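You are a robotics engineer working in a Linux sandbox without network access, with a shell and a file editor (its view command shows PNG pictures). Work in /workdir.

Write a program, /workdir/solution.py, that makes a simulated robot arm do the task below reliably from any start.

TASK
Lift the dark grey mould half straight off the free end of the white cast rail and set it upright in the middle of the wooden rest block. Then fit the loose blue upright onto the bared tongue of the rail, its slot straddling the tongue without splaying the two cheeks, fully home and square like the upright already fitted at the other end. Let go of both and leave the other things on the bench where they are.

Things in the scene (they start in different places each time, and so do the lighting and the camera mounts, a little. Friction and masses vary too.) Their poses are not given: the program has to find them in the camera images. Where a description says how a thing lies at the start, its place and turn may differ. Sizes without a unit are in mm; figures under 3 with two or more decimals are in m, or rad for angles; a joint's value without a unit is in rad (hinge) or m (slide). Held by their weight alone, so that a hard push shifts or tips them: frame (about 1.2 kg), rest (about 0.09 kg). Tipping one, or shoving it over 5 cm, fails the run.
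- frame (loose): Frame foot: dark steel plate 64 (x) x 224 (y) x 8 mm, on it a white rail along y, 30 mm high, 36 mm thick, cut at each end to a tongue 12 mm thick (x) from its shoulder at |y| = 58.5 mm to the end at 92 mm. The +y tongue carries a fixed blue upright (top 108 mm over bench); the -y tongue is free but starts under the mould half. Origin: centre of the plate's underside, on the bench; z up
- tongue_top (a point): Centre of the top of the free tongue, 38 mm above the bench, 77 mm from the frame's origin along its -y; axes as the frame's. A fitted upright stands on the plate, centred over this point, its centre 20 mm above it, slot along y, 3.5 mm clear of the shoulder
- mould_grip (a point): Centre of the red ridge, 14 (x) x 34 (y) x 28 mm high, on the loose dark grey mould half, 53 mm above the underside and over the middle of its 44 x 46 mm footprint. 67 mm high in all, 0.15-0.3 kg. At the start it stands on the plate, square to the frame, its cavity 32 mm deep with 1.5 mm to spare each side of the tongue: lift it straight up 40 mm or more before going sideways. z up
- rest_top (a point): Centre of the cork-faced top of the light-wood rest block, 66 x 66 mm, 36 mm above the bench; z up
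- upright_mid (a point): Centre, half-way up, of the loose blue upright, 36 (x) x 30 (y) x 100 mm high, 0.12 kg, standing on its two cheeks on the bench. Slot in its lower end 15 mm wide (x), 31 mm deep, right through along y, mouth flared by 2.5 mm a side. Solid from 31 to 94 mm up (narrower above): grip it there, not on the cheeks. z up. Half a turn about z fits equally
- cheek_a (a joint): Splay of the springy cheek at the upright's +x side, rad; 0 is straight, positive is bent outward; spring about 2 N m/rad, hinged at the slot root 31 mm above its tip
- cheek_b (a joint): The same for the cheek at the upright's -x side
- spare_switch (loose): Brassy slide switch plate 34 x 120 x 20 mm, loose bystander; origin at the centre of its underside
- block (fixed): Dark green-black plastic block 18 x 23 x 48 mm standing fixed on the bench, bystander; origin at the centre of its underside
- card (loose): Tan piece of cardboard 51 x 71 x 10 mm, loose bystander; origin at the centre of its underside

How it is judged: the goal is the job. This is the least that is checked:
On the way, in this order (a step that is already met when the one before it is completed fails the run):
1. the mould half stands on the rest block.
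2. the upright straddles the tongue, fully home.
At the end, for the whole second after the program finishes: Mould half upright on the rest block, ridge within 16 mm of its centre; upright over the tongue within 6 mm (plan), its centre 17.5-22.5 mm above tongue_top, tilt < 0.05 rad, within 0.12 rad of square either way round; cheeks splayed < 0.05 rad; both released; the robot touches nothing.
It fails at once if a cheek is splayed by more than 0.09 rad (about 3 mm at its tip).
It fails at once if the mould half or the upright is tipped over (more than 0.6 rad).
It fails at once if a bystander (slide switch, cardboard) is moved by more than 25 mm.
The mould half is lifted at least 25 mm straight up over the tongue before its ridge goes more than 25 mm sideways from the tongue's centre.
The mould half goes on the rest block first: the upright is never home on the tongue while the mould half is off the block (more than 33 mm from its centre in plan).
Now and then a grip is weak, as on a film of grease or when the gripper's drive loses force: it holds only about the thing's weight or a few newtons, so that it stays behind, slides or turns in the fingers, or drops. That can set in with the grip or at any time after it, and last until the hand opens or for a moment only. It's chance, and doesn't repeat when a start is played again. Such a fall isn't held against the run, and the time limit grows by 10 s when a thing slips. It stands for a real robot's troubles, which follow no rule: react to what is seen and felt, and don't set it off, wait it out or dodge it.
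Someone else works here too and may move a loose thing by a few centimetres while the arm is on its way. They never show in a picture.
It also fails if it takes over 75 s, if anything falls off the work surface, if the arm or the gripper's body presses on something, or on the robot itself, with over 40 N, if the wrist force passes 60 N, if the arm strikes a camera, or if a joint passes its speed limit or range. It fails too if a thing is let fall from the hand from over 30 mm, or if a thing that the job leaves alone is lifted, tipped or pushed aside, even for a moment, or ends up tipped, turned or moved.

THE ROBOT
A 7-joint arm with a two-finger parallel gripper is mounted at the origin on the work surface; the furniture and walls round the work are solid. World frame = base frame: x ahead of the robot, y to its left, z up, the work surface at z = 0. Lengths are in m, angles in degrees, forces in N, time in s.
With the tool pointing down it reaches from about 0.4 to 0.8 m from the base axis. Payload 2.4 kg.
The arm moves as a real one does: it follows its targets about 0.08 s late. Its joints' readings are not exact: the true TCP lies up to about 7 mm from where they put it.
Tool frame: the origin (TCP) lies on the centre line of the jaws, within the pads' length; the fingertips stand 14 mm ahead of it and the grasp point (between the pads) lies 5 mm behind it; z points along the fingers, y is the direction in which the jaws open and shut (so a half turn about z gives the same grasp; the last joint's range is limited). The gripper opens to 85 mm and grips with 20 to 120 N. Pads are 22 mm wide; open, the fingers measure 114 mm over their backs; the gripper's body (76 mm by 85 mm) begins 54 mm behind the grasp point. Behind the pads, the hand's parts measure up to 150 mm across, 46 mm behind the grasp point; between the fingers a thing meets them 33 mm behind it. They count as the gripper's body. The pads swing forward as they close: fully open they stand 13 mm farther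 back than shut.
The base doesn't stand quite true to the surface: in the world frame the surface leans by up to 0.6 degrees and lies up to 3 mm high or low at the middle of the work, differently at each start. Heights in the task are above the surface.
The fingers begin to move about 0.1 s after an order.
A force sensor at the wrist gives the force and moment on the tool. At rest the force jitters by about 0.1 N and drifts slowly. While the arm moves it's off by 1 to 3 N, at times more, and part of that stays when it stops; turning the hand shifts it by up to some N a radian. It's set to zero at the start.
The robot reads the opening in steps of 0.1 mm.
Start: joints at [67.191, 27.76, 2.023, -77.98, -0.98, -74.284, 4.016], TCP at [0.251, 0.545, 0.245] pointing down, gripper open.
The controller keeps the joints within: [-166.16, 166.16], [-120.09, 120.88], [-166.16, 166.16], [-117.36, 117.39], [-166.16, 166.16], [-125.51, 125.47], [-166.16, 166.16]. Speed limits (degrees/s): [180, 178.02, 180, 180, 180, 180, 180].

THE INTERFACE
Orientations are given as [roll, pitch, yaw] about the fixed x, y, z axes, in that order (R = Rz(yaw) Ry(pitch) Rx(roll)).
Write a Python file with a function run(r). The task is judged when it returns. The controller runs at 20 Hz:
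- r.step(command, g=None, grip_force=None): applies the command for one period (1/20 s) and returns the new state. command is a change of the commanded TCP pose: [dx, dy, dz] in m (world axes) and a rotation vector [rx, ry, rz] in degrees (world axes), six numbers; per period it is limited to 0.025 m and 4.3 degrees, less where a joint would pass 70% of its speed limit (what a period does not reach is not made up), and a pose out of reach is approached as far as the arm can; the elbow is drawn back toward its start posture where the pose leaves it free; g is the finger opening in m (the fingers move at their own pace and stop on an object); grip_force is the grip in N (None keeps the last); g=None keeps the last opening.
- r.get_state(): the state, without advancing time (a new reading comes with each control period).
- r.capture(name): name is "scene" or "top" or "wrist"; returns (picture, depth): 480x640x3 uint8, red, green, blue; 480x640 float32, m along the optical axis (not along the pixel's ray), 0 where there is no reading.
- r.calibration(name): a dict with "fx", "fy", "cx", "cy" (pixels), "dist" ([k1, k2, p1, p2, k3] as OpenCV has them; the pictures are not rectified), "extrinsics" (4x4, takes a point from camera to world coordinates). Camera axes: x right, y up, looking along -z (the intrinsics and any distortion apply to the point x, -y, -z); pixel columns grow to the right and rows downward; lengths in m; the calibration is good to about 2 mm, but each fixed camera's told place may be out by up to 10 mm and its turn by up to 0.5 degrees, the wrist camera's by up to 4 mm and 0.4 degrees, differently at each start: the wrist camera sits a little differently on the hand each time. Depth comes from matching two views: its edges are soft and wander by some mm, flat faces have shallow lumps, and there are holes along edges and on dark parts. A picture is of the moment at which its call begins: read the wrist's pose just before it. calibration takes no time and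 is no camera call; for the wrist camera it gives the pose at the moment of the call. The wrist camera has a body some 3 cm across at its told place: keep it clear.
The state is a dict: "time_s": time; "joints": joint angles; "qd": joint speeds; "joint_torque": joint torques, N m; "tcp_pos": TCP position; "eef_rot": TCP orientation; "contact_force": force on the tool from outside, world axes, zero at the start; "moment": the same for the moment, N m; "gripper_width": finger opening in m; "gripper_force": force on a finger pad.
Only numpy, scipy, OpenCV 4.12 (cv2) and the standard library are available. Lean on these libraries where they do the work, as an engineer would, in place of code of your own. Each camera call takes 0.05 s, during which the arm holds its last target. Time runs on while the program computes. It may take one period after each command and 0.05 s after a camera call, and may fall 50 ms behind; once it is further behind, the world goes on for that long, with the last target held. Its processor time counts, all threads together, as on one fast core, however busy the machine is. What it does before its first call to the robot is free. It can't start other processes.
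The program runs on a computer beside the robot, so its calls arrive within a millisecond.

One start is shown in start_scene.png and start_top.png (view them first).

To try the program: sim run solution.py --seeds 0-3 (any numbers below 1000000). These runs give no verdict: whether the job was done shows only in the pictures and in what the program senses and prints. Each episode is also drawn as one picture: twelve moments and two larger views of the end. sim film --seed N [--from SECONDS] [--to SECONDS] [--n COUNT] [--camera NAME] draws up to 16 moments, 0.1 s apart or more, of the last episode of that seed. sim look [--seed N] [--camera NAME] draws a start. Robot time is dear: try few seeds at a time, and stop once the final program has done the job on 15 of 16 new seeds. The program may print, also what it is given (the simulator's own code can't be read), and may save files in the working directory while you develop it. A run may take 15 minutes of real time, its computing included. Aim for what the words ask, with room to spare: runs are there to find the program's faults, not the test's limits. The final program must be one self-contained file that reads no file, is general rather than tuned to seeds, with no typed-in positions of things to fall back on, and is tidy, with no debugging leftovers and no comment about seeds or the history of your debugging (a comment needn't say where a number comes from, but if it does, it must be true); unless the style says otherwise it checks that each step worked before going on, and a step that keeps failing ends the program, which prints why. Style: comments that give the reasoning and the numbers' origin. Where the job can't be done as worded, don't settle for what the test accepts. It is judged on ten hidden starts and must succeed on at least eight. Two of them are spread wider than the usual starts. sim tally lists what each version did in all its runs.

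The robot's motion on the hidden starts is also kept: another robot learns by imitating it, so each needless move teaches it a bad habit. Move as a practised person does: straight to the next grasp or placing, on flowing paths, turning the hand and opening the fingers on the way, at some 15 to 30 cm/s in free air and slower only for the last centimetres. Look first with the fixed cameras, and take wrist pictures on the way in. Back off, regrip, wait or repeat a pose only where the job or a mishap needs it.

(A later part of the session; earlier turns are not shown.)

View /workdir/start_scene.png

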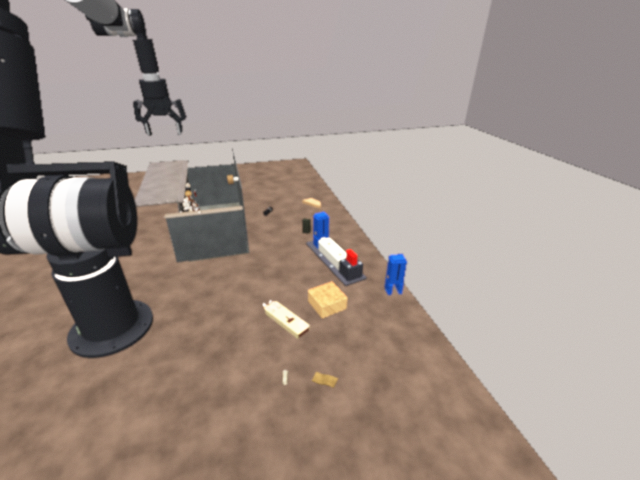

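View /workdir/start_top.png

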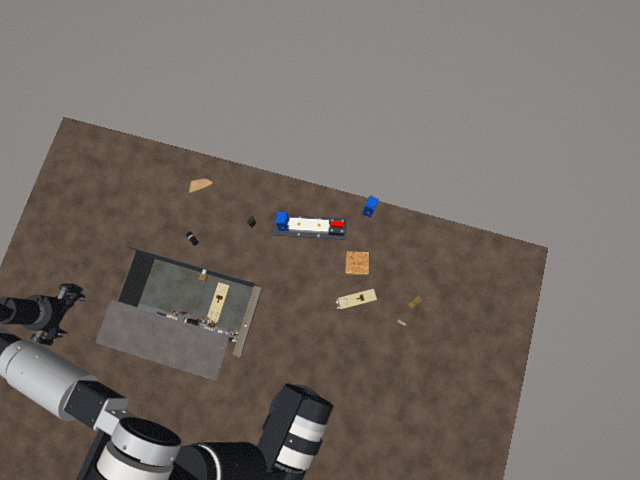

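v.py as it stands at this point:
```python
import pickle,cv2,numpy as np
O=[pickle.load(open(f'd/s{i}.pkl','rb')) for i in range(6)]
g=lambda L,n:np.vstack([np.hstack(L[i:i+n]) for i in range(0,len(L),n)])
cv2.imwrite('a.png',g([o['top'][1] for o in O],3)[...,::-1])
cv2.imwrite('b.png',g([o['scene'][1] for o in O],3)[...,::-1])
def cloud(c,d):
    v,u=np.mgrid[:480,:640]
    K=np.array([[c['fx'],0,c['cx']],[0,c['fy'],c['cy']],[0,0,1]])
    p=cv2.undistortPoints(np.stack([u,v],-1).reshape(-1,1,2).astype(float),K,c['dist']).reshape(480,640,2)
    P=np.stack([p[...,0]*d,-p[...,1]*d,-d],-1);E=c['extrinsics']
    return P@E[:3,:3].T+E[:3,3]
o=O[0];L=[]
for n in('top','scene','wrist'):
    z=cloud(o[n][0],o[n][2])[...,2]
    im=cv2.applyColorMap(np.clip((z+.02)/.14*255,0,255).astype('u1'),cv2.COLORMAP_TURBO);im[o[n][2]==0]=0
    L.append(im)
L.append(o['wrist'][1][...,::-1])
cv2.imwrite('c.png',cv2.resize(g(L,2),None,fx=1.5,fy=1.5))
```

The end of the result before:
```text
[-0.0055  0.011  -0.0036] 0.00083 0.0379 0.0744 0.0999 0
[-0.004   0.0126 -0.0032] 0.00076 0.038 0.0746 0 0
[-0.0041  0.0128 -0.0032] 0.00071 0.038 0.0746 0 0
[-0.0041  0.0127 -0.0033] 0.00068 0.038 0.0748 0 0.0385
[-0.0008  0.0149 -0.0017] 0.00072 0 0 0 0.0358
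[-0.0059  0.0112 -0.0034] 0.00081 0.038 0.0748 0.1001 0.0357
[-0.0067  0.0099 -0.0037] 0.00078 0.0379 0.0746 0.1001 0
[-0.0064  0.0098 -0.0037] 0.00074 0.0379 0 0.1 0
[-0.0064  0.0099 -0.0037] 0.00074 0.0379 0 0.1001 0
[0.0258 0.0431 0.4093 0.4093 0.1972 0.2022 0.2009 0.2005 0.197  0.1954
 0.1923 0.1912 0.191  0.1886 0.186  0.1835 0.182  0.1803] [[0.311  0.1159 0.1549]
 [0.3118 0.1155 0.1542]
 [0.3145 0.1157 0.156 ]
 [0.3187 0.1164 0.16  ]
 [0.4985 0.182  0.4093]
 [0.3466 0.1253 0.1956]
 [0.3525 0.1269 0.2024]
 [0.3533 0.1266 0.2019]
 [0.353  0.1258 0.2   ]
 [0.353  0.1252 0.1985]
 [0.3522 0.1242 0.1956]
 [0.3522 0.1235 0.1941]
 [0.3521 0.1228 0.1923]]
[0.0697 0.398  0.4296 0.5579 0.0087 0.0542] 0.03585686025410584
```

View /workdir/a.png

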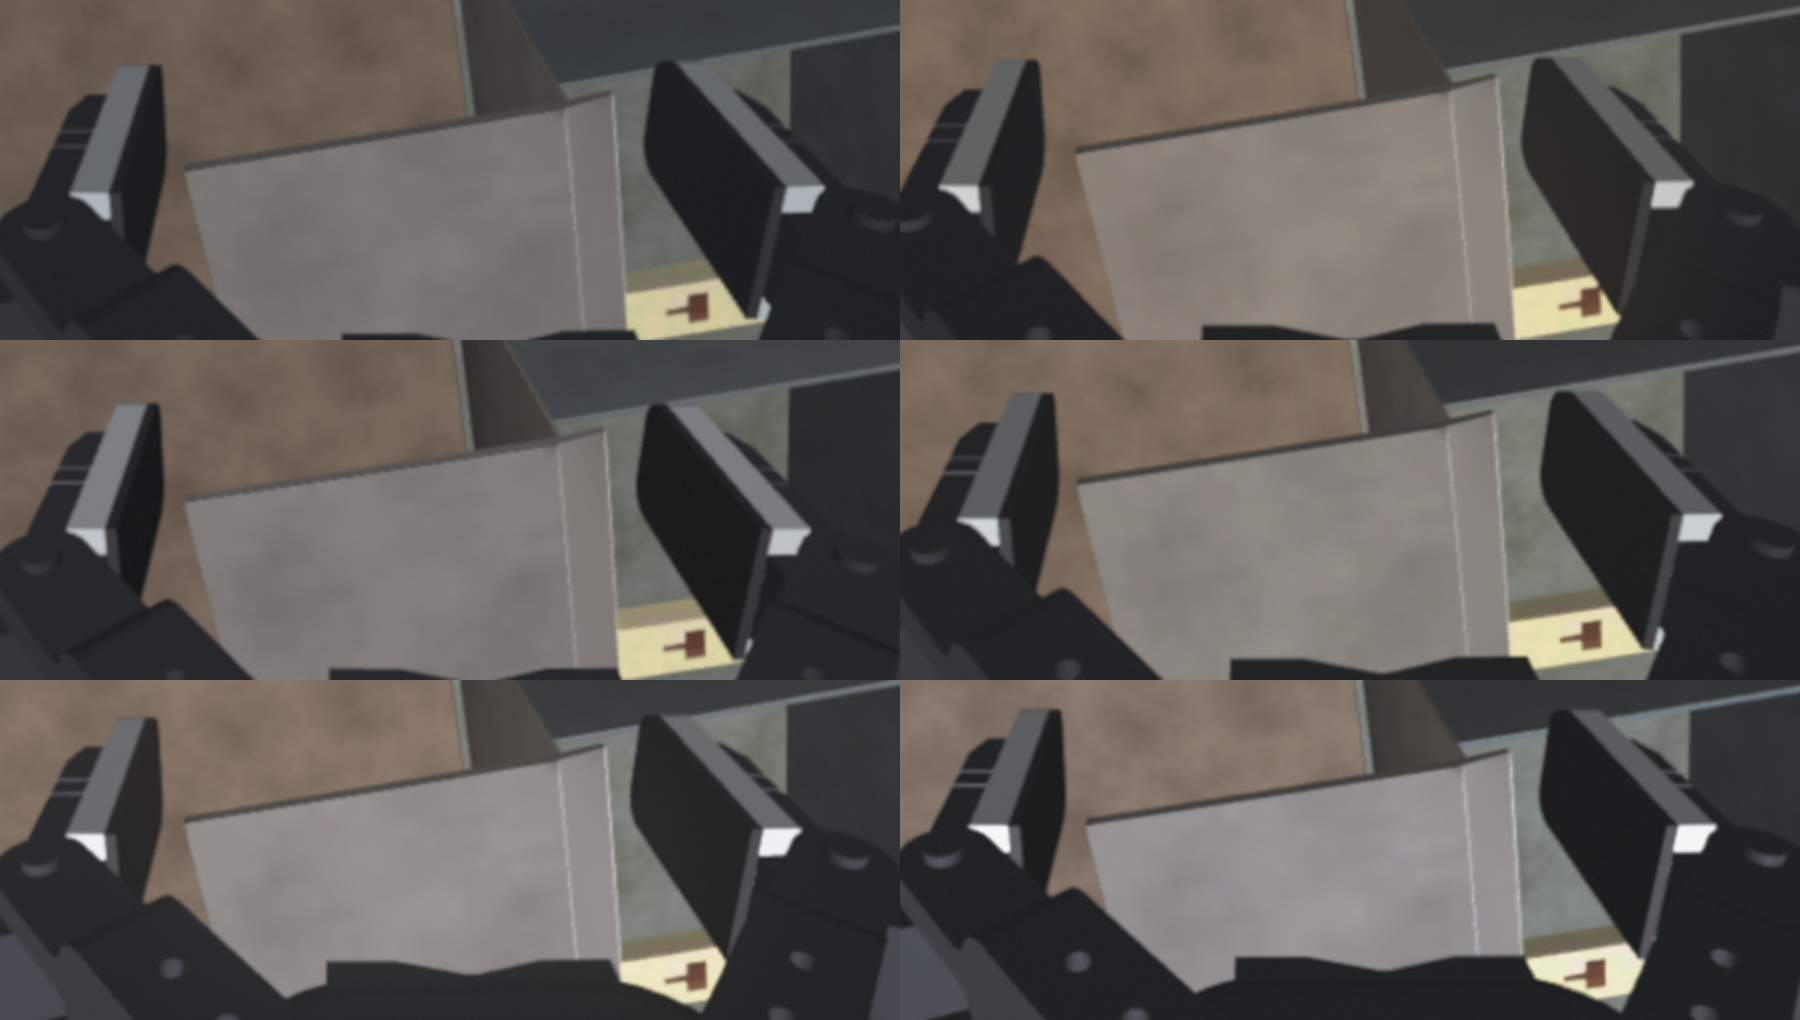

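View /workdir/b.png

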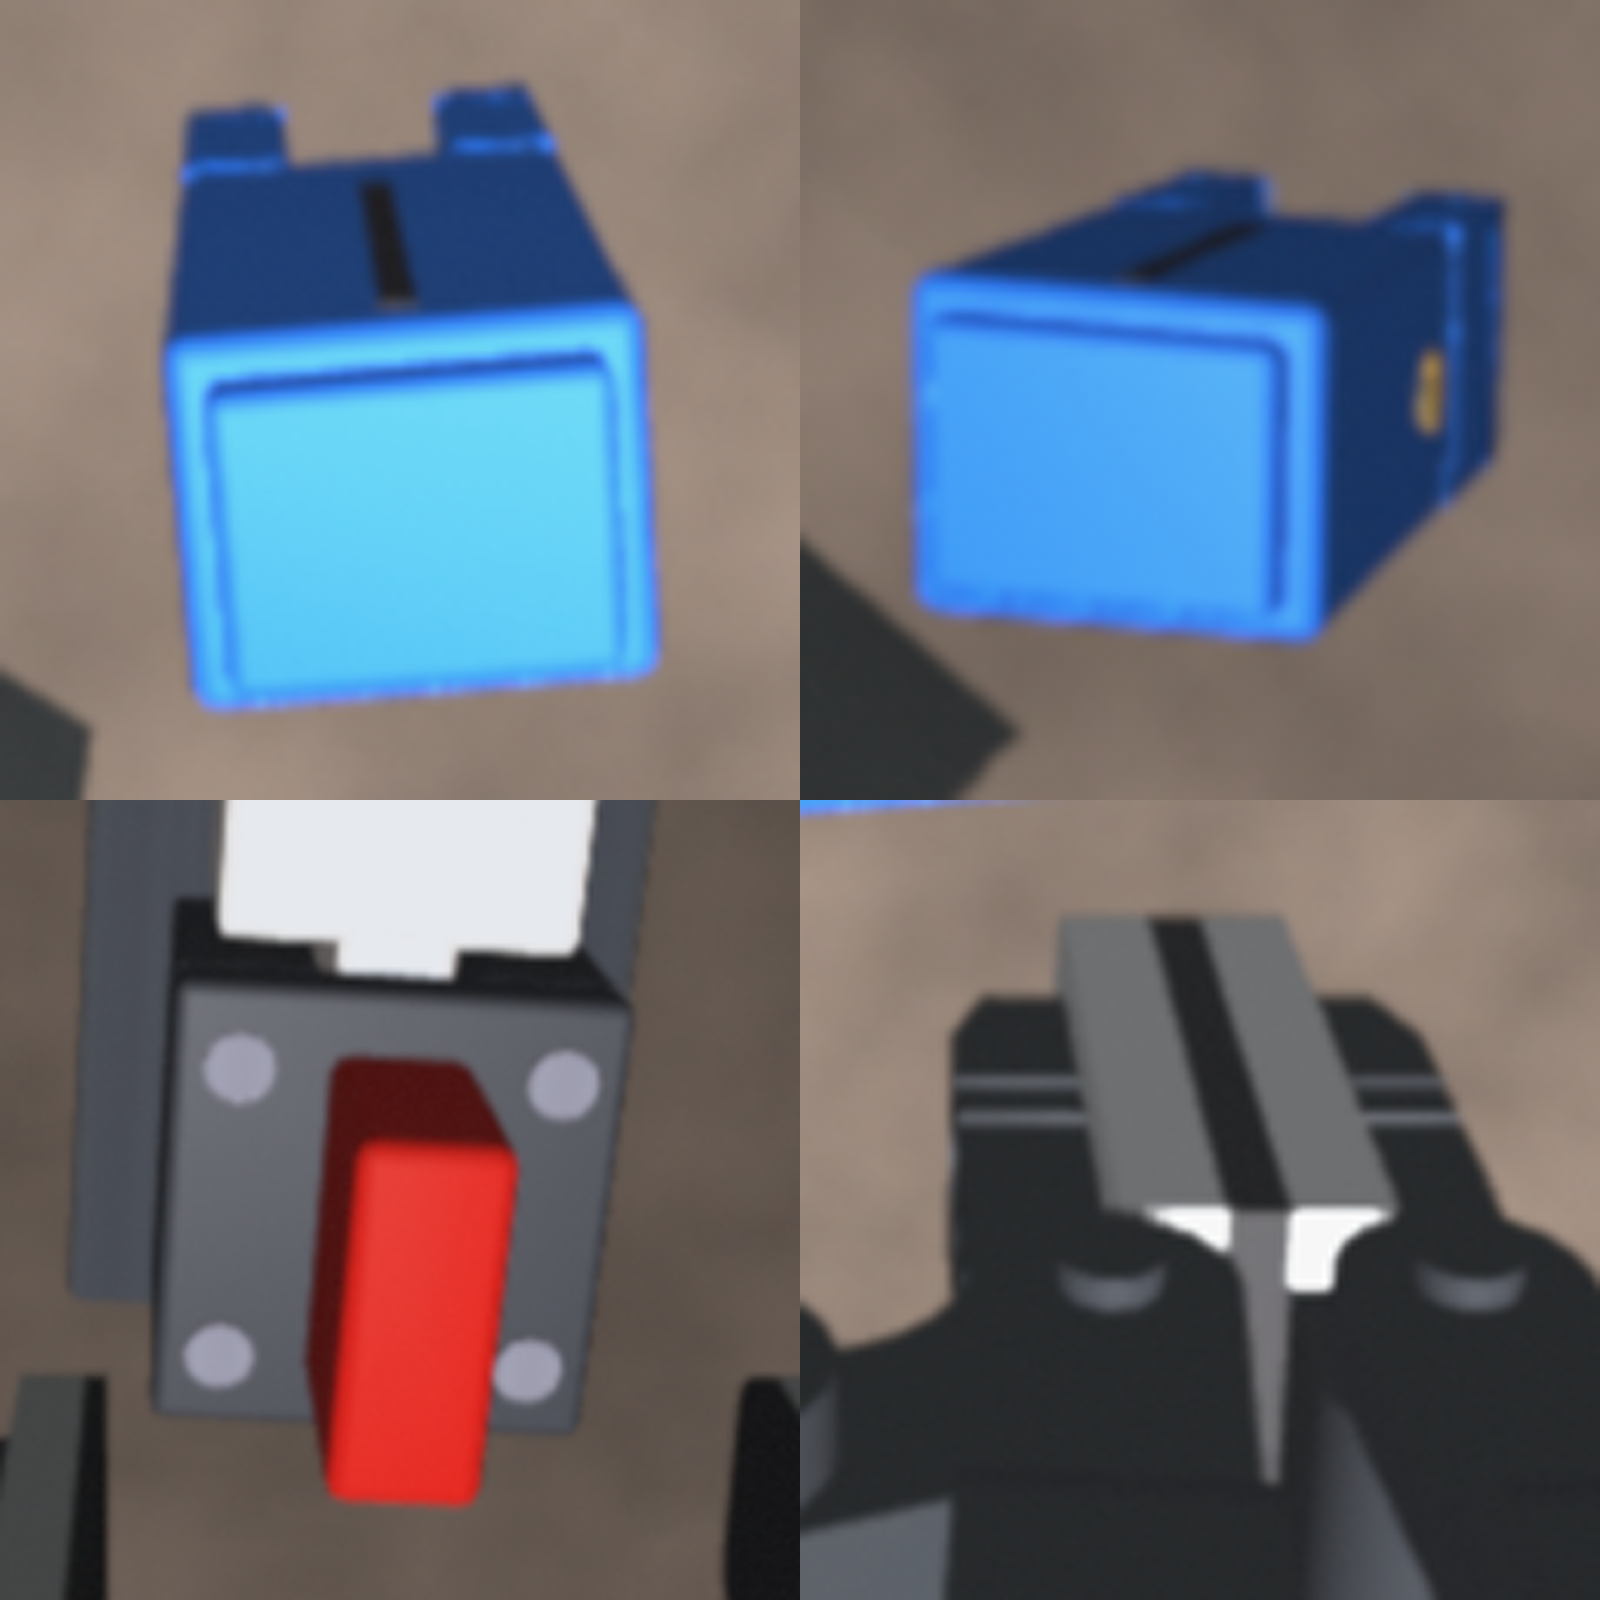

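```bash
cd /workdir; cat > v5.py <<'E'
exec(open('v.py').read().split('o=O[0]')[0])
from scipy.spatial.transform import Rotation as Ro
from scipy.optimize import least_squares
np.set_printoptions(precision=4,suppress=True)
W,log=pickle.load(open('d/w5.pkl','rb'))
S=[s for p,s in log]
p=np.array([s['tcp_pos'] for s in S]);j=np.radians([s['joints'] for s in S])
rr=np.hypot(p[:,0],p[:,1])
f=lambda a:np.hypot(rr,p[:,2]-a[0])-np.polyval(a[1:],j[:,3])
r=least_squares(f,[0,0,0,.5]);print(r.x,abs(r.fun).max(),[np.polyval(r.x[1:],np.radians(a)) for a in(-117.3,-116,-115)])
for o in O:
    c,im,d=o['wrist'];s=o['state']
    T=np.eye(4);T[:3,:3]=Ro.from_euler('xyz',s['eef_rot'],degrees=True).as_matrix();T[:3,3]=s['tcp_pos']
    M=np.linalg.inv(T)@c['extrinsics']@np.diag([1,-1,-1,1]);K=np.array([[c['fx'],0,c['cx']],[0,c['fy'],c['cy']],[0,0,1]])
    px=[]
    for (u,v),sg in(((222,383),1),((555,383),-1)):
        w=im[v-22:v+22,u-25:u+25].min(2); w=cv2.resize(w,None,fx=4,fy=4)
        y,x=np.nonzero(w>.75*w.max());k=np.argmax(sg*x-y);px.append([u-25+(x[k]-1.5)/4,v-22+(y[k]-1.5)/4])
    q=cv2.undistortPoints(np.array(px)[:,None],K,c['dist'])[:,0];D=np.c_[q,[1,1]]@M[:3,:3].T
    t=(.0854+.004)/(D[1,1]-D[0,1]);print(px,(M[:3,3]+t*D.mean(0))*1000, np.degrees((q[1,1]-q[0,1])/(q[1,0]-q[0,0])))
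E
python3 v5.py
```

```text
[-0.0261  0.0203  0.3876  1.1477] 0.005145989370749393 [np.float64(0.43925105543352116), np.float64(0.44616934880442594), np.float64(0.45150534201019776)]
[[np.float64(222.875), np.float64(386.375)], [np.float64(563.875), np.float64(383.125)]] [  9.4966   1.7534 -37.3674] -0.31611374620617616
[[np.float64(207.375), np.float64(382.875)], [np.float64(548.125), np.float64(380.875)]] [ 10.0803  -2.3515 -36.9334] -0.15616897976832197
[[np.float64(220.375), np.float64(383.875)], [np.float64(557.125), np.float64(384.125)]] [  8.7703   0.7738 -36.0955] 0.2605158185430233
[[np.float64(217.375), np.float64(379.375)], [np.float64(562.125), np.float64(377.125)]] [ 11.8223   0.5894 -37.7806] -0.1638378602499466
[[np.float64(220.625), np.float64(367.125)], [np.float64(552.125), np.float64(364.375)]] [ 12.2872   0.4383 -32.9946] -0.29387665353164316
[[np.float64(222.875), np.float64(362.875)], [np.float64(559.625), np.float64(362.625)]] [ 14.1103   1.4383 -34.281 ] 0.14879506379471383
```

```bash
cd /workdir; cat > solution.py <<'E'
"""Move the mould half from the rail to the rest block, then fit the loose upright on the rail.

The fixed cameras give a first idea of where things are, good to about 15 mm. The fit leaves
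only 1.5 mm a side, less than the errors of the arm (7 mm) and of the wrist camera's mount
(4 mm). So every placing is steered from wrist pictures that show the held thing and its seat
together: both errors then drop out of the difference.

Lengths are in m and angles in rad unless marked. A pose is a 4x4 matrix. The origin of a
carried thing is the centre of its underside. Sizes come from the task's description unless a
comment says otherwise.
"""
from dataclasses import dataclass
from itertools import product

import cv2
import numpy as np
from scipy.ndimage import map_coordinates
from scipy.optimize import least_squares
from scipy.spatial.transform import Rotation

MM = 1e-3
DEG = np.pi / 180
TICK = 0.05


class Mishap(Exception):
    """A step did not work, but trying it again may help."""


class Failure(Exception):
    """The job cannot go on."""


# ---------------------------------------------------------------------------------- geometry

def boxes(*rows):
    """A solid made of boxes, each given as (x0, x1, y0, y1, z0, z1) in mm."""
    return np.array(rows, float).reshape(-1, 3, 2) * MM


RIDGE = boxes((-7, 7, -17, 17, 39, 67))
# Body, cap and two cheeks with flared tips. The cap's width and the flare's length are
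# estimates from wrist pictures.
UPRIGHT = boxes((-18, 18, -15, 15, 31, 94), (-15, 15, -12, 12, 94, 100),
                (7.5, 18, -15, 15, 4, 35), (-18, -7.5, -15, 15, 4, 35),
                (9.5, 18, -15, 15, 0, 8), (-18, -9.5, -15, 15, 0, 8))
# Of the rail and the rest block only the top faces are used: their sides lie in shade.
RAIL_TOP = boxes((-18, 18, -58.5, 58.5, 38, 38), (-6, 6, -92, 92, 38, 38))
REST_TOP = boxes((-33, 33, -33, 33, 36, 36))
RAIL_HEIGHT, REST_HEIGHT, PLATE_HEIGHT = 38 * MM, 36 * MM, 8 * MM
SHOULDER_Y, TONGUE_Y = 58.5 * MM, 77 * MM


def pose(position=(0, 0, 0), rotvec=(0, 0, 0)):
    matrix = np.eye(4)
    matrix[:3, :3] = cv2.Rodrigues(np.array(rotvec, float))[0]
    matrix[:3, 3] = position
    return matrix


def turned(yaw):
    return pose(rotvec=(0, 0, yaw))


def raised(matrix, height):
    return pose((0, 0, height)) @ matrix


def apply(matrix, points):
    return points @ matrix[:3, :3].T + matrix[:3, 3]


def relative(base, matrix):
    return np.linalg.inv(base) @ matrix


def yaw_of(matrix):
    return np.arctan2(matrix[1, 0] - matrix[0, 1], matrix[0, 0] + matrix[1, 1])


def tilt_of(matrix):
    return np.arccos(np.clip(matrix[2, 2], -1, 1))


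def wrap(angle, period=2 * np.pi):
    return (angle + period / 2) % period - period / 2


def plan_distance(a, b):
    return np.linalg.norm(a[:2, 3] - b[:2, 3])


def solid_distance(solid, points):
    """Signed distance of each point from a solid made of boxes; negative inside."""
    beyond = np.maximum(solid[:, None, :, 0] - points, points - solid[:, None, :, 1])
    outside = np.linalg.norm(np.maximum(beyond, 0), axis=2)
    return (outside + np.minimum(beyond.max(axis=2), 0)).min(axis=0)


def thinned(rows, count):
    return rows[::max(1, -(-len(rows) // count))]


POINT_DOWN = pose(rotvec=(np.pi, 0, 0))
TONGUE_SEAT = pose((0, -TONGUE_Y, PLATE_HEIGHT))    # in the frame's axes
FIXED_SEAT = pose((0, TONGUE_Y, PLATE_HEIGHT))
REST_SEAT = pose((0, 0, REST_HEIGHT))               # in the rest block's axes


# ----------------------------------------------------------------------------------- cameras

def hand_pose(state):
    return pose(state["tcp_pos"],
                Rotation.from_euler("xyz", state["eef_rot"], degrees=True).as_rotvec())


class Camera:
    """One camera, with OpenCV's axes (x right, y down, z ahead)."""

    def __init__(self, robot, name):
        self.robot, self.name = robot, name
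        told = robot.calibration(name)
        self.focal, self.distortion = told["fx"], np.array(told["dist"], float)
        self.matrix = np.array([[told["fx"], 0, told["cx"]],
                                [0, told["fy"], told["cy"]], [0, 0, 1]])
        # Depth is soft, so every second pixel is enough, and it keeps a look within its time.
        grid = np.dstack(np.meshgrid(np.arange(0, 640, 2), np.arange(0, 480, 2)))
        self.grid_rays = self.rays(grid).reshape(240, 320, 3)
        self.mount_error = np.eye(4)

    def rays(self, pixels):
        """Directions through the pixels, scaled to a depth of 1."""
        pixels = np.array(pixels, float).reshape(-1, 1, 2)
        flat = cv2.undistortPoints(pixels, self.matrix, self.distortion)[:, 0]
        return np.c_[flat, np.ones(len(flat))]

    def pose(self):
        told = np.array(self.robot.calibration(self.name)["extrinsics"])
        return told @ np.diag([1, -1, -1, 1]) @ self.mount_error

    def look(self):
        return View(self, self.pose(), *self.robot.capture(self.name))


class WristCamera(Camera):
    # Inner front corners of the bright heels of the two pads, fully open, in the tool frame.
    # Estimated from wrist pictures, averaged over several mountings of the camera.
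    HEELS = np.array([[11, -44.7, -36], [11, 44.7, -36]]) * MM

    def __init__(self, robot):
        super().__init__(robot, "wrist")
        self.mount = relative(hand_pose(robot.get_state()), self.pose())
        self.mount_error = pose(self._shift_from_pads())
        self.mount = self.mount @ self.mount_error

    def _shift_from_pads(self):
        """How far the camera sits from its told place, so that the jaws close centred."""
        picture, _ = self.robot.capture(self.name)
        heels = apply(np.linalg.inv(self.mount), self.HEELS)
        told = cv2.projectPoints(heels, np.zeros(3), np.zeros(3), self.matrix, self.distortion)[0]
        reach, zoom, seen = 24, 4, []       # 4 mm and 0.4 degrees make 18 pixels at the pads
        for (u, v), inward in zip(told[:, 0].astype(int), (1, -1)):
            patch = picture[v - reach:v + reach, u - reach:u + reach].min(axis=2)
            patch = cv2.resize(patch, None, fx=zoom, fy=zoom)
            rows, cols = np.nonzero(patch > 0.75 * patch.max())
            corner = np.argmax(inward * cols - rows)
            in_patch = (np.array([cols[corner], rows[corner]]) + 0.5) / zoom - 0.5
            seen.append(in_patch + (u - reach, v - reach))
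        rays = self.rays(seen)
        depth = (heels[1, 0] - heels[0, 0]) / (rays[1, 0] - rays[0, 0])
        shift = heels.mean(axis=0) - depth * rays.mean(axis=0)
        # Well beyond the mount's tolerance, the heels were mistaken: keep the told place.
        return shift if np.linalg.norm(shift) < 7 * MM else np.zeros(3)

    def look(self):
        view = super().look()
        view.hand = view.pose @ np.linalg.inv(self.mount)
        return view


class View:
    """A picture, with world points and heights over the bench for every second pixel."""

    def __init__(self, camera, camera_pose, picture, depth):
        self.camera, self.pose, self.picture = camera, camera_pose, picture
        self.hand = None                    # the TCP's pose, for wrist pictures
        self.hsv = cv2.cvtColor(picture, cv2.COLOR_RGB2HSV)
        depth = depth[::2, ::2]
        self.valid = depth > 0
        self.points = apply(camera_pose, camera.grid_rays * depth[..., None])
        self.bench = self._fit_bench()
        height = self.points @ np.r_[-self.bench[:2], 1] - self.bench[2]
        height = np.where(self.valid, height, -1).astype(np.float32)
        # Holes run along edges: give them the height of the thing they border.
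        self.height = np.where(self.valid, height, cv2.dilate(height, np.ones((3, 3))))

    def _fit_bench(self):
        """The plane z = a x + b y + c. Fitted per picture, it takes up the camera's errors."""
        points = self.points[::4, ::4][self.valid[::4, ::4]]
        points = points[abs(points[:, 2]) < 25 * MM]
        if len(points) < 100:
            raise Failure(f"the {self.camera.name} camera does not see the bench")
        terms = np.c_[points[:, :2], np.ones(len(points))]
        plane = np.array([0, 0, np.median(points[:, 2])])
        for _ in range(4):
            miss = abs(terms @ plane - points[:, 2])
            keep = miss <= 2.5 * np.median(miss)
            plane = np.linalg.lstsq(terms[keep], points[keep, 2], rcond=None)[0]
        return plane

    def on_bench(self, xy, yaw, height=0.0):
        """The pose of a thing that stands square on the bench as this picture has it."""
        a, b, c = self.bench
        return pose((*xy, a * xy[0] + b * xy[1] + c + height), (b, -a, 0)) @ turned(yaw)

    def blue(self):
        return cv2.inRange(self.hsv, (88, 90, 30), (128, 255, 255)) > 0

    def red(self):
        return (cv2.inRange(self.hsv, (0, 140, 35), (6, 255, 255))
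                | cv2.inRange(self.hsv, (172, 140, 35), (180, 255, 255))) > 0

    def surface(self, patch):
        """World points well inside a half-size mask, away from the soft edges of the depth."""
        inner = cv2.erode(patch.astype(np.uint8), np.ones((5, 5))) > 0
        return thinned(self.points[inner & self.valid], 80)

    def outline(self, mask, hidden=None, sharpen=True):
        """Rays through the rim of a mask, leaving out where `hidden` (half size) lies beyond it."""
        mask = mask.astype(np.uint8)
        rims = cv2.findContours(mask, cv2.RETR_EXTERNAL, cv2.CHAIN_APPROX_NONE)[0]
        if not rims:
            return np.zeros((0, 2))
        rim = np.vstack(rims)[:, 0]
        rim = thinned(rim[((rim > 7) & (rim < (632, 472))).all(axis=1)], 300)
        smooth = cv2.blur(mask * 255, (5, 5)).astype(np.int16)
        u, v = rim.T
        outward = np.c_[smooth[v, u - 1] - smooth[v, u + 1], smooth[v - 1, u] - smooth[v + 1, u]]
        outward = outward / np.maximum(np.linalg.norm(outward, axis=1, keepdims=True), 1)
        if hidden is not None:
            u, v = np.rint((rim + 6 * outward) / 2).astype(int).T
            rim, outward = rim[~hidden[v, u]], outward[~hidden[v, u]]
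        if not len(rim):
            return np.zeros((0, 2))
        offset = self._edge_offset(rim, outward)[:, None] if sharpen else 0.5
        return self.camera.rays(rim + offset * outward)[:, :2]

    def _edge_offset(self, rim, outward):
        """Pixels from the rim to where the colour is half-way between inside and outside.

        Unlike the mask's threshold, this does not depend on the light or the background.
        """
        steps = np.arange(-2.0, 3.1, 0.5)
        u, v = (rim[:, None] + steps[:, None] * outward[:, None]).transpose(2, 0, 1)
        colour = np.dstack([map_coordinates(self.picture[..., k], [v, u], float, order=1)
                            for k in range(3)])
        colour -= colour[:, -1:].copy()
        share = (colour * colour[:, :1]).sum(axis=2)
        share = np.clip(share / np.maximum(share[:, :1], 1), 0, 1)
        return steps[0] + 0.5 * (share.sum(axis=1) - 0.5)


# ---------------------------------------------------------------------------- finding things

@dataclass
class Fit:
    pose: np.ndarray
    cost: float     # mean robust misfit
    match: float    # share of the outline that lies on the model's
    support: float  # outline points that pin the pose in its worst-known direction


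# Freedoms of a fit, as indices into (x, y, z, turn about x, y, z) in the thing's own axes.
SLIDING, STANDING, FREE = [0, 1, 5], [0, 1, 2, 5], [0, 1, 2, 3, 4, 5]
CORNER_PICKS = np.array(list(product((0, 1), repeat=3)))


def silhouette_distance(corners, rays):
    """Signed distance of rays from the silhouette of some boxes, and that edge's normal."""
    best, normal = np.full(len(rays), np.inf), np.zeros((len(rays), 2))
    for flat in corners[..., :2] / corners[..., 2:]:
        order = cv2.convexHull(flat.astype(np.float32), returnPoints=False)[:, 0]
        hull = flat[np.append(order, order[0])]
        normals = (hull[1:] - hull[:-1])[:, ::-1] * (1, -1)
        normals /= np.hypot(*normals.T)[:, None]
        distances = rays @ normals.T - (hull[1:] * normals).sum(axis=1)
        side = distances.argmax(axis=1)
        distance = distances[np.arange(len(rays)), side]
        nearer = distance < best
        best[nearer], normal[nearer] = distance[nearer], normals[side[nearer]]
    return best, normal


def fit_solid(view, solid, outline, surface, guess, freedoms):
    """Move a solid from `guess` until it has the outline seen and touches the surface points."""
    if len(outline) < 15:
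        return Fit(guess, np.inf, 0, 0)
    corners = solid[:, np.arange(3), CORNER_PICKS]
    to_camera = np.linalg.inv(view.pose)
    surface = apply(np.linalg.inv(guess), surface)

    def change(values):
        full = np.zeros(6)
        full[freedoms] = values
        return pose(full[:3] * MM, full[3:] * DEG)

    def edge_misfit(moved):
        distance, normal = silhouette_distance(apply(to_camera @ guess @ moved, corners), outline)
        return distance * view.camera.focal, normal

    def misfit(values):
        # One pixel of outline weighs as much as 1.5 mm of depth, about twice the noise of each.
        moved = change(values)
        off_surface = solid_distance(solid, (surface - moved[:3, 3]) @ moved[:3, :3])
        return np.concatenate([edge_misfit(moved)[0], off_surface / (1.5 * MM)])

    result = least_squares(misfit, np.zeros(len(freedoms)), loss="cauchy", x_scale=3.0,
                           ftol=3e-3, max_nfev=15)
    moved = change(result.x)
    distance, normal = edge_misfit(moved)
    on_edge = abs(distance) < 2
    support = np.linalg.eigvalsh(normal[on_edge].T @ normal[on_edge])[0]
    return Fit(guess @ moved, result.cost / len(result.fun), on_edge.mean(), support)


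def best_pose(fits, match=0.6):
    """The pose of the best fit, or None if even that does not explain the picture."""
    fit = min(fits, key=lambda f: f.cost)
    return fit.pose if fit.match >= match and fit.support >= 5 else None


def patches(mask, least):
    """The connected parts of a mask that have at least `least` pixels, largest first."""
    _, labels, stats, _ = cv2.connectedComponentsWithStats(mask.astype(np.uint8))
    areas = stats[1:, cv2.CC_STAT_AREA]
    return [labels == k + 1 for k in np.argsort(-areas)[:8] if areas[k] >= least]


def grown(mask, size):
    return cv2.dilate(mask.astype(np.uint8), np.ones((size, size))) > 0


def full_size(patch):
    return cv2.resize(patch.astype(np.uint8), (640, 480), interpolation=cv2.INTER_NEAREST) > 0


def plan_rectangle(points):
    """Centre, short side, long side and the long side's direction of points seen in plan."""
    centre, sides, angle = cv2.minAreaRect((points[:, :2] / MM).astype(np.float32))
    direction = angle * DEG + (np.pi / 2 if sides[1] > sides[0] else 0)
    return np.array(centre) * MM, min(sides) * MM, max(sides) * MM, direction


def find_frame(view, rough_yaw):
    """The frame's pose from the white top of its rail. `rough_yaw` tells the ends apart."""
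    pale = (view.hsv[::2, ::2, 1] < 60) & (view.hsv[::2, ::2, 2] > 150)
    for patch in patches(pale & (abs(view.height - RAIL_HEIGHT) < 14 * MM), 40):
        points = view.points[patch & view.valid]
        centre, width, length, direction = plan_rectangle(points)
        if 24 * MM < width < 50 * MM and 55 * MM < length < 190 * MM:
            break
    else:
        return None
    guess = view.on_bench(centre, rough_yaw + wrap(direction - np.pi / 2 - rough_yaw, np.pi))
    # The far end may be out of the picture, so the free end's shoulder sets the place along y.
    local = apply(np.linalg.inv(guess), points)
    shoulder = np.percentile(local[abs(local[:, 0]) > 10 * MM, 1], 1)
    guess = guess @ pose((0, shoulder + SHOULDER_Y, 0))

    brightness = view.picture[..., 2]
    white = brightness > 0.8 * np.median(brightness[::2, ::2][patch])
    # Whatever is blue or taller than the mould's body (47 mm) cuts false edges into the rail.
    hidden = (view.height > 58 * MM) | grown(view.blue()[::2, ::2], 3)
    outline = view.outline(white & full_size(grown(patch, 5)), hidden)
    return best_pose([fit_solid(view, RAIL_TOP, outline, view.surface(patch), guess,
                                SLIDING if view.hand is None else STANDING)])


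def find_rest(view, near=None):
    """The rest block's pose from its cork top, which the held mould may partly hide."""
    cork = cv2.inRange(view.hsv, (8, 45, 70), (35, 255, 255))[::2, ::2] > 0
    # Depth edges are soft: the true edge lies about half-way down the slope to the bench.
    cork &= (view.height > 0.6 * REST_HEIGHT) & (view.height < REST_HEIGHT + 10 * MM)
    cork = cv2.morphologyEx(cork.astype(np.uint8), cv2.MORPH_OPEN, np.ones((3, 3)))
    for patch in patches(cork, 40):
        centre, width, length, direction = plan_rectangle(view.points[patch & view.valid])
        whole = view.on_bench(centre, direction)
        expected = width > 50 * MM if near is None else plan_distance(whole, near) < 0.1
        level = abs(np.median(view.height[patch]) - REST_HEIGHT) < 8 * MM
        if expected and level and 50 * MM < length < 95 * MM:
            break
    else:
        return None
    if view.hand is None:
        return whole
    outline = view.outline(full_size(patch), view.height > 0.8 * REST_HEIGHT, sharpen=False)
    # If only a strip is seen, the hidden part may lie on either side of it.
    missing = max(0, 66 * MM - width) / 2
    guesses = [whole @ pose((0, side * missing, 0)) for side in ((-1, 1) if missing > 3 * MM else (0,))]
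    guesses.append(view.on_bench(near[:2, 3], yaw_of(near)))
    surface = view.surface(patch)
    return best_pose([fit_solid(view, REST_TOP, outline, surface, guess, STANDING)
                      for guess in guesses], match=0.45)


def standing_patches(view, mask):
    """For each tall thing of one colour: its mask, the world points of its top and its height."""
    found = []
    for blob in patches(mask, 25):
        # Two uprights can overlap in a picture, so a blob is split by place on the bench.
        seen = blob[::2, ::2] & view.valid & (view.height > 40 * MM) & (view.height < 0.15)
        while seen.sum() >= 5:
            points, heights = view.points[seen], view.height[seen]
            peak = points[np.argsort(heights)[int(0.9 * len(heights))]]
            own = np.linalg.norm(points[:, :2] - peak[:2], axis=1) < 50 * MM
            height = np.percentile(heights[own], 90)
            found.append((blob, points[own & (heights > height - 10 * MM)], height))
            if own.mean() > 0.85:
                break
            seen[seen] = ~own
    return found


def find_standing(view, mask, solid, near=None, not_at=None):
    """The pose of a standing ridge or upright: the one nearest `near`, and not at `not_at`."""
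    found = [(blob, height, *plan_rectangle(top)) for blob, top, height in standing_patches(view, mask)]
    if not_at is not None:
        found = [f for f in found if np.linalg.norm(f[2] - not_at[:2, 3]) > 35 * MM]
    if near is not None:
        found = [f for f in found if np.linalg.norm(f[2] - near[:2, 3]) < 0.1]
        found.sort(key=lambda f: np.linalg.norm(f[2] - near[:2, 3]))
    if not found:
        return None
    blob, height, centre, _, _, direction = found[0]
    away = np.linalg.norm(view.points[..., :2] - centre, axis=2) > 45 * MM
    hidden = (view.height > height + 8 * MM) | (away & mask[::2, ::2] & view.valid)
    outline, surface = view.outline(blob, hidden), view.surface(blob[::2, ::2] & ~away)
    if view.hand is None:
        # From 1.3 m the depth says little about so small a thing: go by the outline alone.
        return best_pose([fit_solid(view, solid, outline, surface[:0], view.on_bench(centre, yaw), SLIDING)
                          for yaw in np.arange(4) * np.pi / 4])
    base = height - solid[:, 2, 1].max()
    guesses = [view.on_bench(centre, direction + turn, base) for turn in (0, np.pi / 2)]
    corners = apply(relative(view.pose, guesses[0]), solid[:, np.arange(3), CORNER_PICKS])
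    outline = thinned(outline[silhouette_distance(corners, outline)[0] * corners[0, 0, 2] < 15 * MM], 150)
    return best_pose([fit_solid(view, solid, outline, surface, guess, STANDING) for guess in guesses])


def find_held(view, mask, solid, expected):
    """The full pose of a thing between the fingers, or None if it is not near `expected`."""
    coloured = mask[::2, ::2] & view.valid
    close = np.zeros_like(coloured)
    close[coloured] = solid_distance(solid[:1], apply(np.linalg.inv(expected),
                                                      view.points[coloured])) < 20 * MM
    blobs = [blob for blob in patches(mask, 300) if (blob[::2, ::2] & close).sum() > 75]
    if not blobs:
        return None
    outline, surface = view.outline(blobs[0]), view.surface(blobs[0][::2, ::2])
    return best_pose([fit_solid(view, solid, thinned(outline, 200), surface, expected, FREE)], match=0.5)
E
cat > t1.py <<'E'
import pickle,time,sys
from solution import *
import solution as S
np.set_printoptions(precision=1,suppress=True)
class Fake:
    def __init__(s,c,im,d): s.c,s.im,s.d=c,im,d
    def calibration(s,n): return s.c
    def capture(s,n): return s.im,s.d
bp=S.best_pose
def b(f,**k): print('      ',[(round(x.cost,2),round(x.match,2),round(x.support),round(yaw_of(x.pose)/DEG)) for x in f].__repr__().replace('np.float64',''));return bp(f,**k)
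S.best_pose=b
def show(n,f):
    t=time.process_time();T=f();print(n,None if T is None else (T[:3,3]/MM,round(float(yaw_of(T)/DEG),2)),'%.0f ms'%((time.process_time()-t)*1e3));return T
if __name__=='__main__':
  for i in range(6):
    o=pickle.load(open(f'd/s{i}.pkl','rb'));v=Camera(Fake(*o['top']),'top').look();print('seed',i)
    F=show('frame',lambda:find_frame(v,0));R=show('rest',lambda:find_rest(v));U=show('up',lambda:find_standing(v,v.blue(),UPRIGHT,not_at=None if F is None else F@FIXED_SEAT))
    v=Camera(Fake(*o['scene']),'scene').look();show('up scene',lambda:find_standing(v,v.blue(),UPRIGHT,near=U))
  W,_=pickle.load(open('d/w5.pkl','rb'))
  for w in W:
    c=Camera(Fake(*w[1:]),'w');t=time.process_time();v=c.look();v.hand=hand_pose(w[0]);print('view',time.process_time()-t)
    show('frame',lambda:find_frame(v,0));show('rest',lambda:find_rest(v,R));show('up',lambda:find_standing(v,v.blue(),UPRIGHT,near=U));show('mould',lambda:find_standing(v,v.red(),RIDGE))
E
OMP_NUM_THREADS=1 python3 t1.py
```

```text
seed 0
       [((0.21), (0.89), 6, -23)]
frame (array([597.2, -35.5,   0.4]), -22.95) 12 ms
rest (array([ 496. , -396.2,   -1.6]), 168.84) 2 ms
       [((0.31), (0.94), 15, -5), ((0.06), (1.0), 20, 75), ((0.06), (1.0), 20, 75), ((0.28), (0.92), 18, 137)]
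up (array([520.8,  90.6,   1.4]), 75.09) 38 ms
       [((0.1), (0.98), 17, -27), ((0.09), (1.0), 17, 53), ((0.01), (1.0), 18, 72), ((0.1), (0.98), 17, 153)]
up scene (array([517.7,  95.2,   8.1]), 71.5) 49 ms
seed 1
       [((0.06), (0.97), 5, 1)]
frame None 10 ms
rest (array([463.3,   4.8,  -2.4]), 179.03) 2 ms
       [((0.06), (1.0), 20, 4), ((0.35), (0.88), 18, 74), ((0.29), (0.93), 18, 113), ((0.3), (0.95), 20, 148)]
up (array([600.7, 257.3,  -2.3]), 4.2) 43 ms
       [((0.1), (0.99), 13, -12), ((0.22), (0.87), 17, 30), ((0.16), (0.95), 17, 93), ((0.11), (0.99), 15, 135)]
up scene (array([620. , 264.3,  -1.8]), -12.37) 40 ms
seed 2
       [((0.13), (0.96), 4, -21)]
frame None 9 ms
rest (array([ 524.5, -212.5,    7.1]), 76.11) 2 ms
       [((0.06), (1.0), 19, -14), ((0.36), (0.89), 17, 46), ((0.26), (0.96), 17, 92), ((0.06), (1.0), 18, 164)]
up (array([642.1,  66.6,  10.4]), 163.99) 37 ms
       [((0.15), (0.98), 17, -28), ((0.29), (0.85), 11, 37), ((0.23), (0.91), 17, 73), ((0.17), (0.98), 17, 138)]
up scene (array([639.6,  87.5,  -1.3]), -27.82) 37 ms
seed 3
       [((0.21), (0.89), 4, -8)]
frame None 9 ms
rest (array([ 478.6, -256.8,   -1.8]), 13.21) 2 ms
       [((0.06), (1.0), 19, -5), ((0.06), (1.0), 19, -5), ((0.27), (0.98), 22, 100), ((0.41), (0.84), 13, 136)]
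up (array([608.5,  29.8,  -1.8]), -4.65) 33 ms
       [((0.11), (0.98), 17, -21), ((0.29), (0.86), 16, 28), ((0.2), (0.94), 20, 83), ((0.15), (0.99), 19, 131)]
up scene (array([614.2,  55.6,  -6.1]), -20.51) 39 ms
seed 4
       [((0.08), (0.99), 5, -21)]
frame None 9 ms
rest (array([ 484.7, -126. ,  -14. ]), 86.64) 2 ms
       [((0.09), (1.0), 18, -21), ((0.31), (0.87), 14, 68), ((0.33), (0.91), 17, 83), ((0.09), (1.0), 18, 159)]
up (array([568.7, 213.5, -14.6]), 159.34) 51 ms
       [((0.07), (1.0), 13, -31), ((0.23), (0.88), 9, 48), ((0.2), (0.88), 9, 77), ((0.07), (1.0), 13, 149)]
up scene (array([573.1, 227.5,   2.1]), -30.76) 44 ms
seed 5
       [((0.03), (1.0), 5, -16)]
frame None 9 ms
rest (array([ 495. , -338.2,   -1.7]), 175.79) 1 ms
       [((0.08), (0.98), 20, -13), ((0.36), (0.85), 17, 54), ((0.29), (0.96), 19, 93), ((0.08), (0.98), 20, 167)]
up (array([543.1,  86.2,   1.8]), -12.71) 39 ms
       [((0.13), (0.99), 19, -37), ((0.26), (0.89), 13, 42), ((0.24), (0.9), 13, 78), ((0.13), (0.99), 19, 143)]
up scene (array([551. , 106.6,  -2.1]), 143.06) 38 ms
view 0.007947619999999933
       [((0.16), (0.91), 10, -15)]
frame (array([520.6,  21.3,  -3.5]), -15.21) 11 ms
rest None 1 ms
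       [((0.2), (0.96), 40, 164), ((0.69), (0.37), 8, -95)]
up (array([541.4,  95.9,   5. ]), 164.06) 24 ms
       [((1.03), (0.38), 12, 62), ((0.17), (1.0), 22, 168)]
mould (array([499.2, -59. ,   3.3]), 167.56) 16 ms
view 0.006986480000000128
       [((0.18), (0.89), 15, -15)]
frame (array([522.4,  21.5,  -2.9]), -15.35) 11 ms
rest None 1 ms
up None 2 ms
       [((1.24), (0.3), 10, 70), ((0.2), (0.99), 35, 167)]
mould (array([500.7, -59.4,   3.8]), 166.73) 16 ms
view 0.0037386600000000048
       [((0.37), (0.81), 19, -15)]
frame (array([522.6,  21.5,  -2.7]), -15.38) 11 ms
rest None 2 ms
up None 2 ms
       [((1.27), (0.26), 5, 69), ((0.19), (1.0), 23, 167)]
mould (array([500.7, -59.2,   3.6]), 166.56) 14 ms
view 0.0037754800000000532
       [((0.14), (0.96), 24, -15)]
frame (array([522.8,  21.4,  -3.5]), -15.37) 14 ms
rest None 2 ms
up None 1 ms
       [((1.5), (0.21), 5, 68), ((0.3), (0.82), 17, 167)]
mould (array([500.8, -59. ,   3.4]), 166.82) 20 ms
view 0.0041670700000000505
frame None 1 ms
       [((0.32), (0.89), 84, 81), ((0.32), (0.88), 82, 171)]
rest (array([ 500.9, -325.7,   -6.8]), 170.6) 13 ms
up None 1 ms
mould None 2 ms
view 0.003979390000000027
       [((0.25), (0.86), 11, -15)]
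frame (array([523.1,  18.7,  -3.2]), -15.26) 11 ms
       [((0.34), (0.96), 30, 81), ((0.92), (0.44), 2, 90), ((0.34), (0.96), 30, 171)]
rest (array([ 501. , -316.5,   -7.3]), 81.39) 19 ms
       [((0.23), (0.98), 38, 165), ((0.51), (0.58), 17, -109)]
up (array([544.4,  93.6,   5.3]), 164.81) 24 ms
       [((1.22), (0.29), 7, 67), ((0.19), (1.0), 23, 167)]
mould (array([501.4, -62.2,   4. ]), 167.26) 14 ms
view 0.005004919999999968
       [((0.16), (0.93), 14, -15)]
frame (array([522.4,  17.7,  -3.4]), -15.27) 10 ms
rest None 1 ms
       [((0.17), (1.0), 19, 164), ((0.17), (1.0), 19, 164)]
up (array([543.5,  92. ,   5. ]), 163.68) 45 ms
       [((1.12), (0.26), 8, 22), ((0.24), (0.92), 25, 168)]
mould (array([500.7, -63.9,   3.4]), 168.42) 18 ms
view 0.003953550000000083
       [((0.13), (0.96), 17, -15)]
frame (array([522.6,  17.6,  -3.5]), -15.31) 12 ms
rest None 2 ms
       [((1.0), (0.32), 8, 116), ((0.9), (0.43), 4, -143)]
up None 34 ms
       [((0.56), (0.82), 16, 71), ((0.09), (0.96), 17, 164)]
mould (array([501.2, -63.9,   4.9]), 164.39) 21 ms
view 0.004281770000000185
       [((0.14), (0.96), 15, -15)]
frame (array([522.6,  17.7,  -3.3]), -15.3) 12 ms
rest None 2 ms
       [((1.01), (0.34), 10, 117), ((0.88), (0.43), 5, -145)]
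up None 35 ms
       [((0.21), (0.82), 16, 70), ((0.1), (1.0), 18, 165)]
mould (array([501.2, -63.9,   4.9]), 164.92) 24 ms
```

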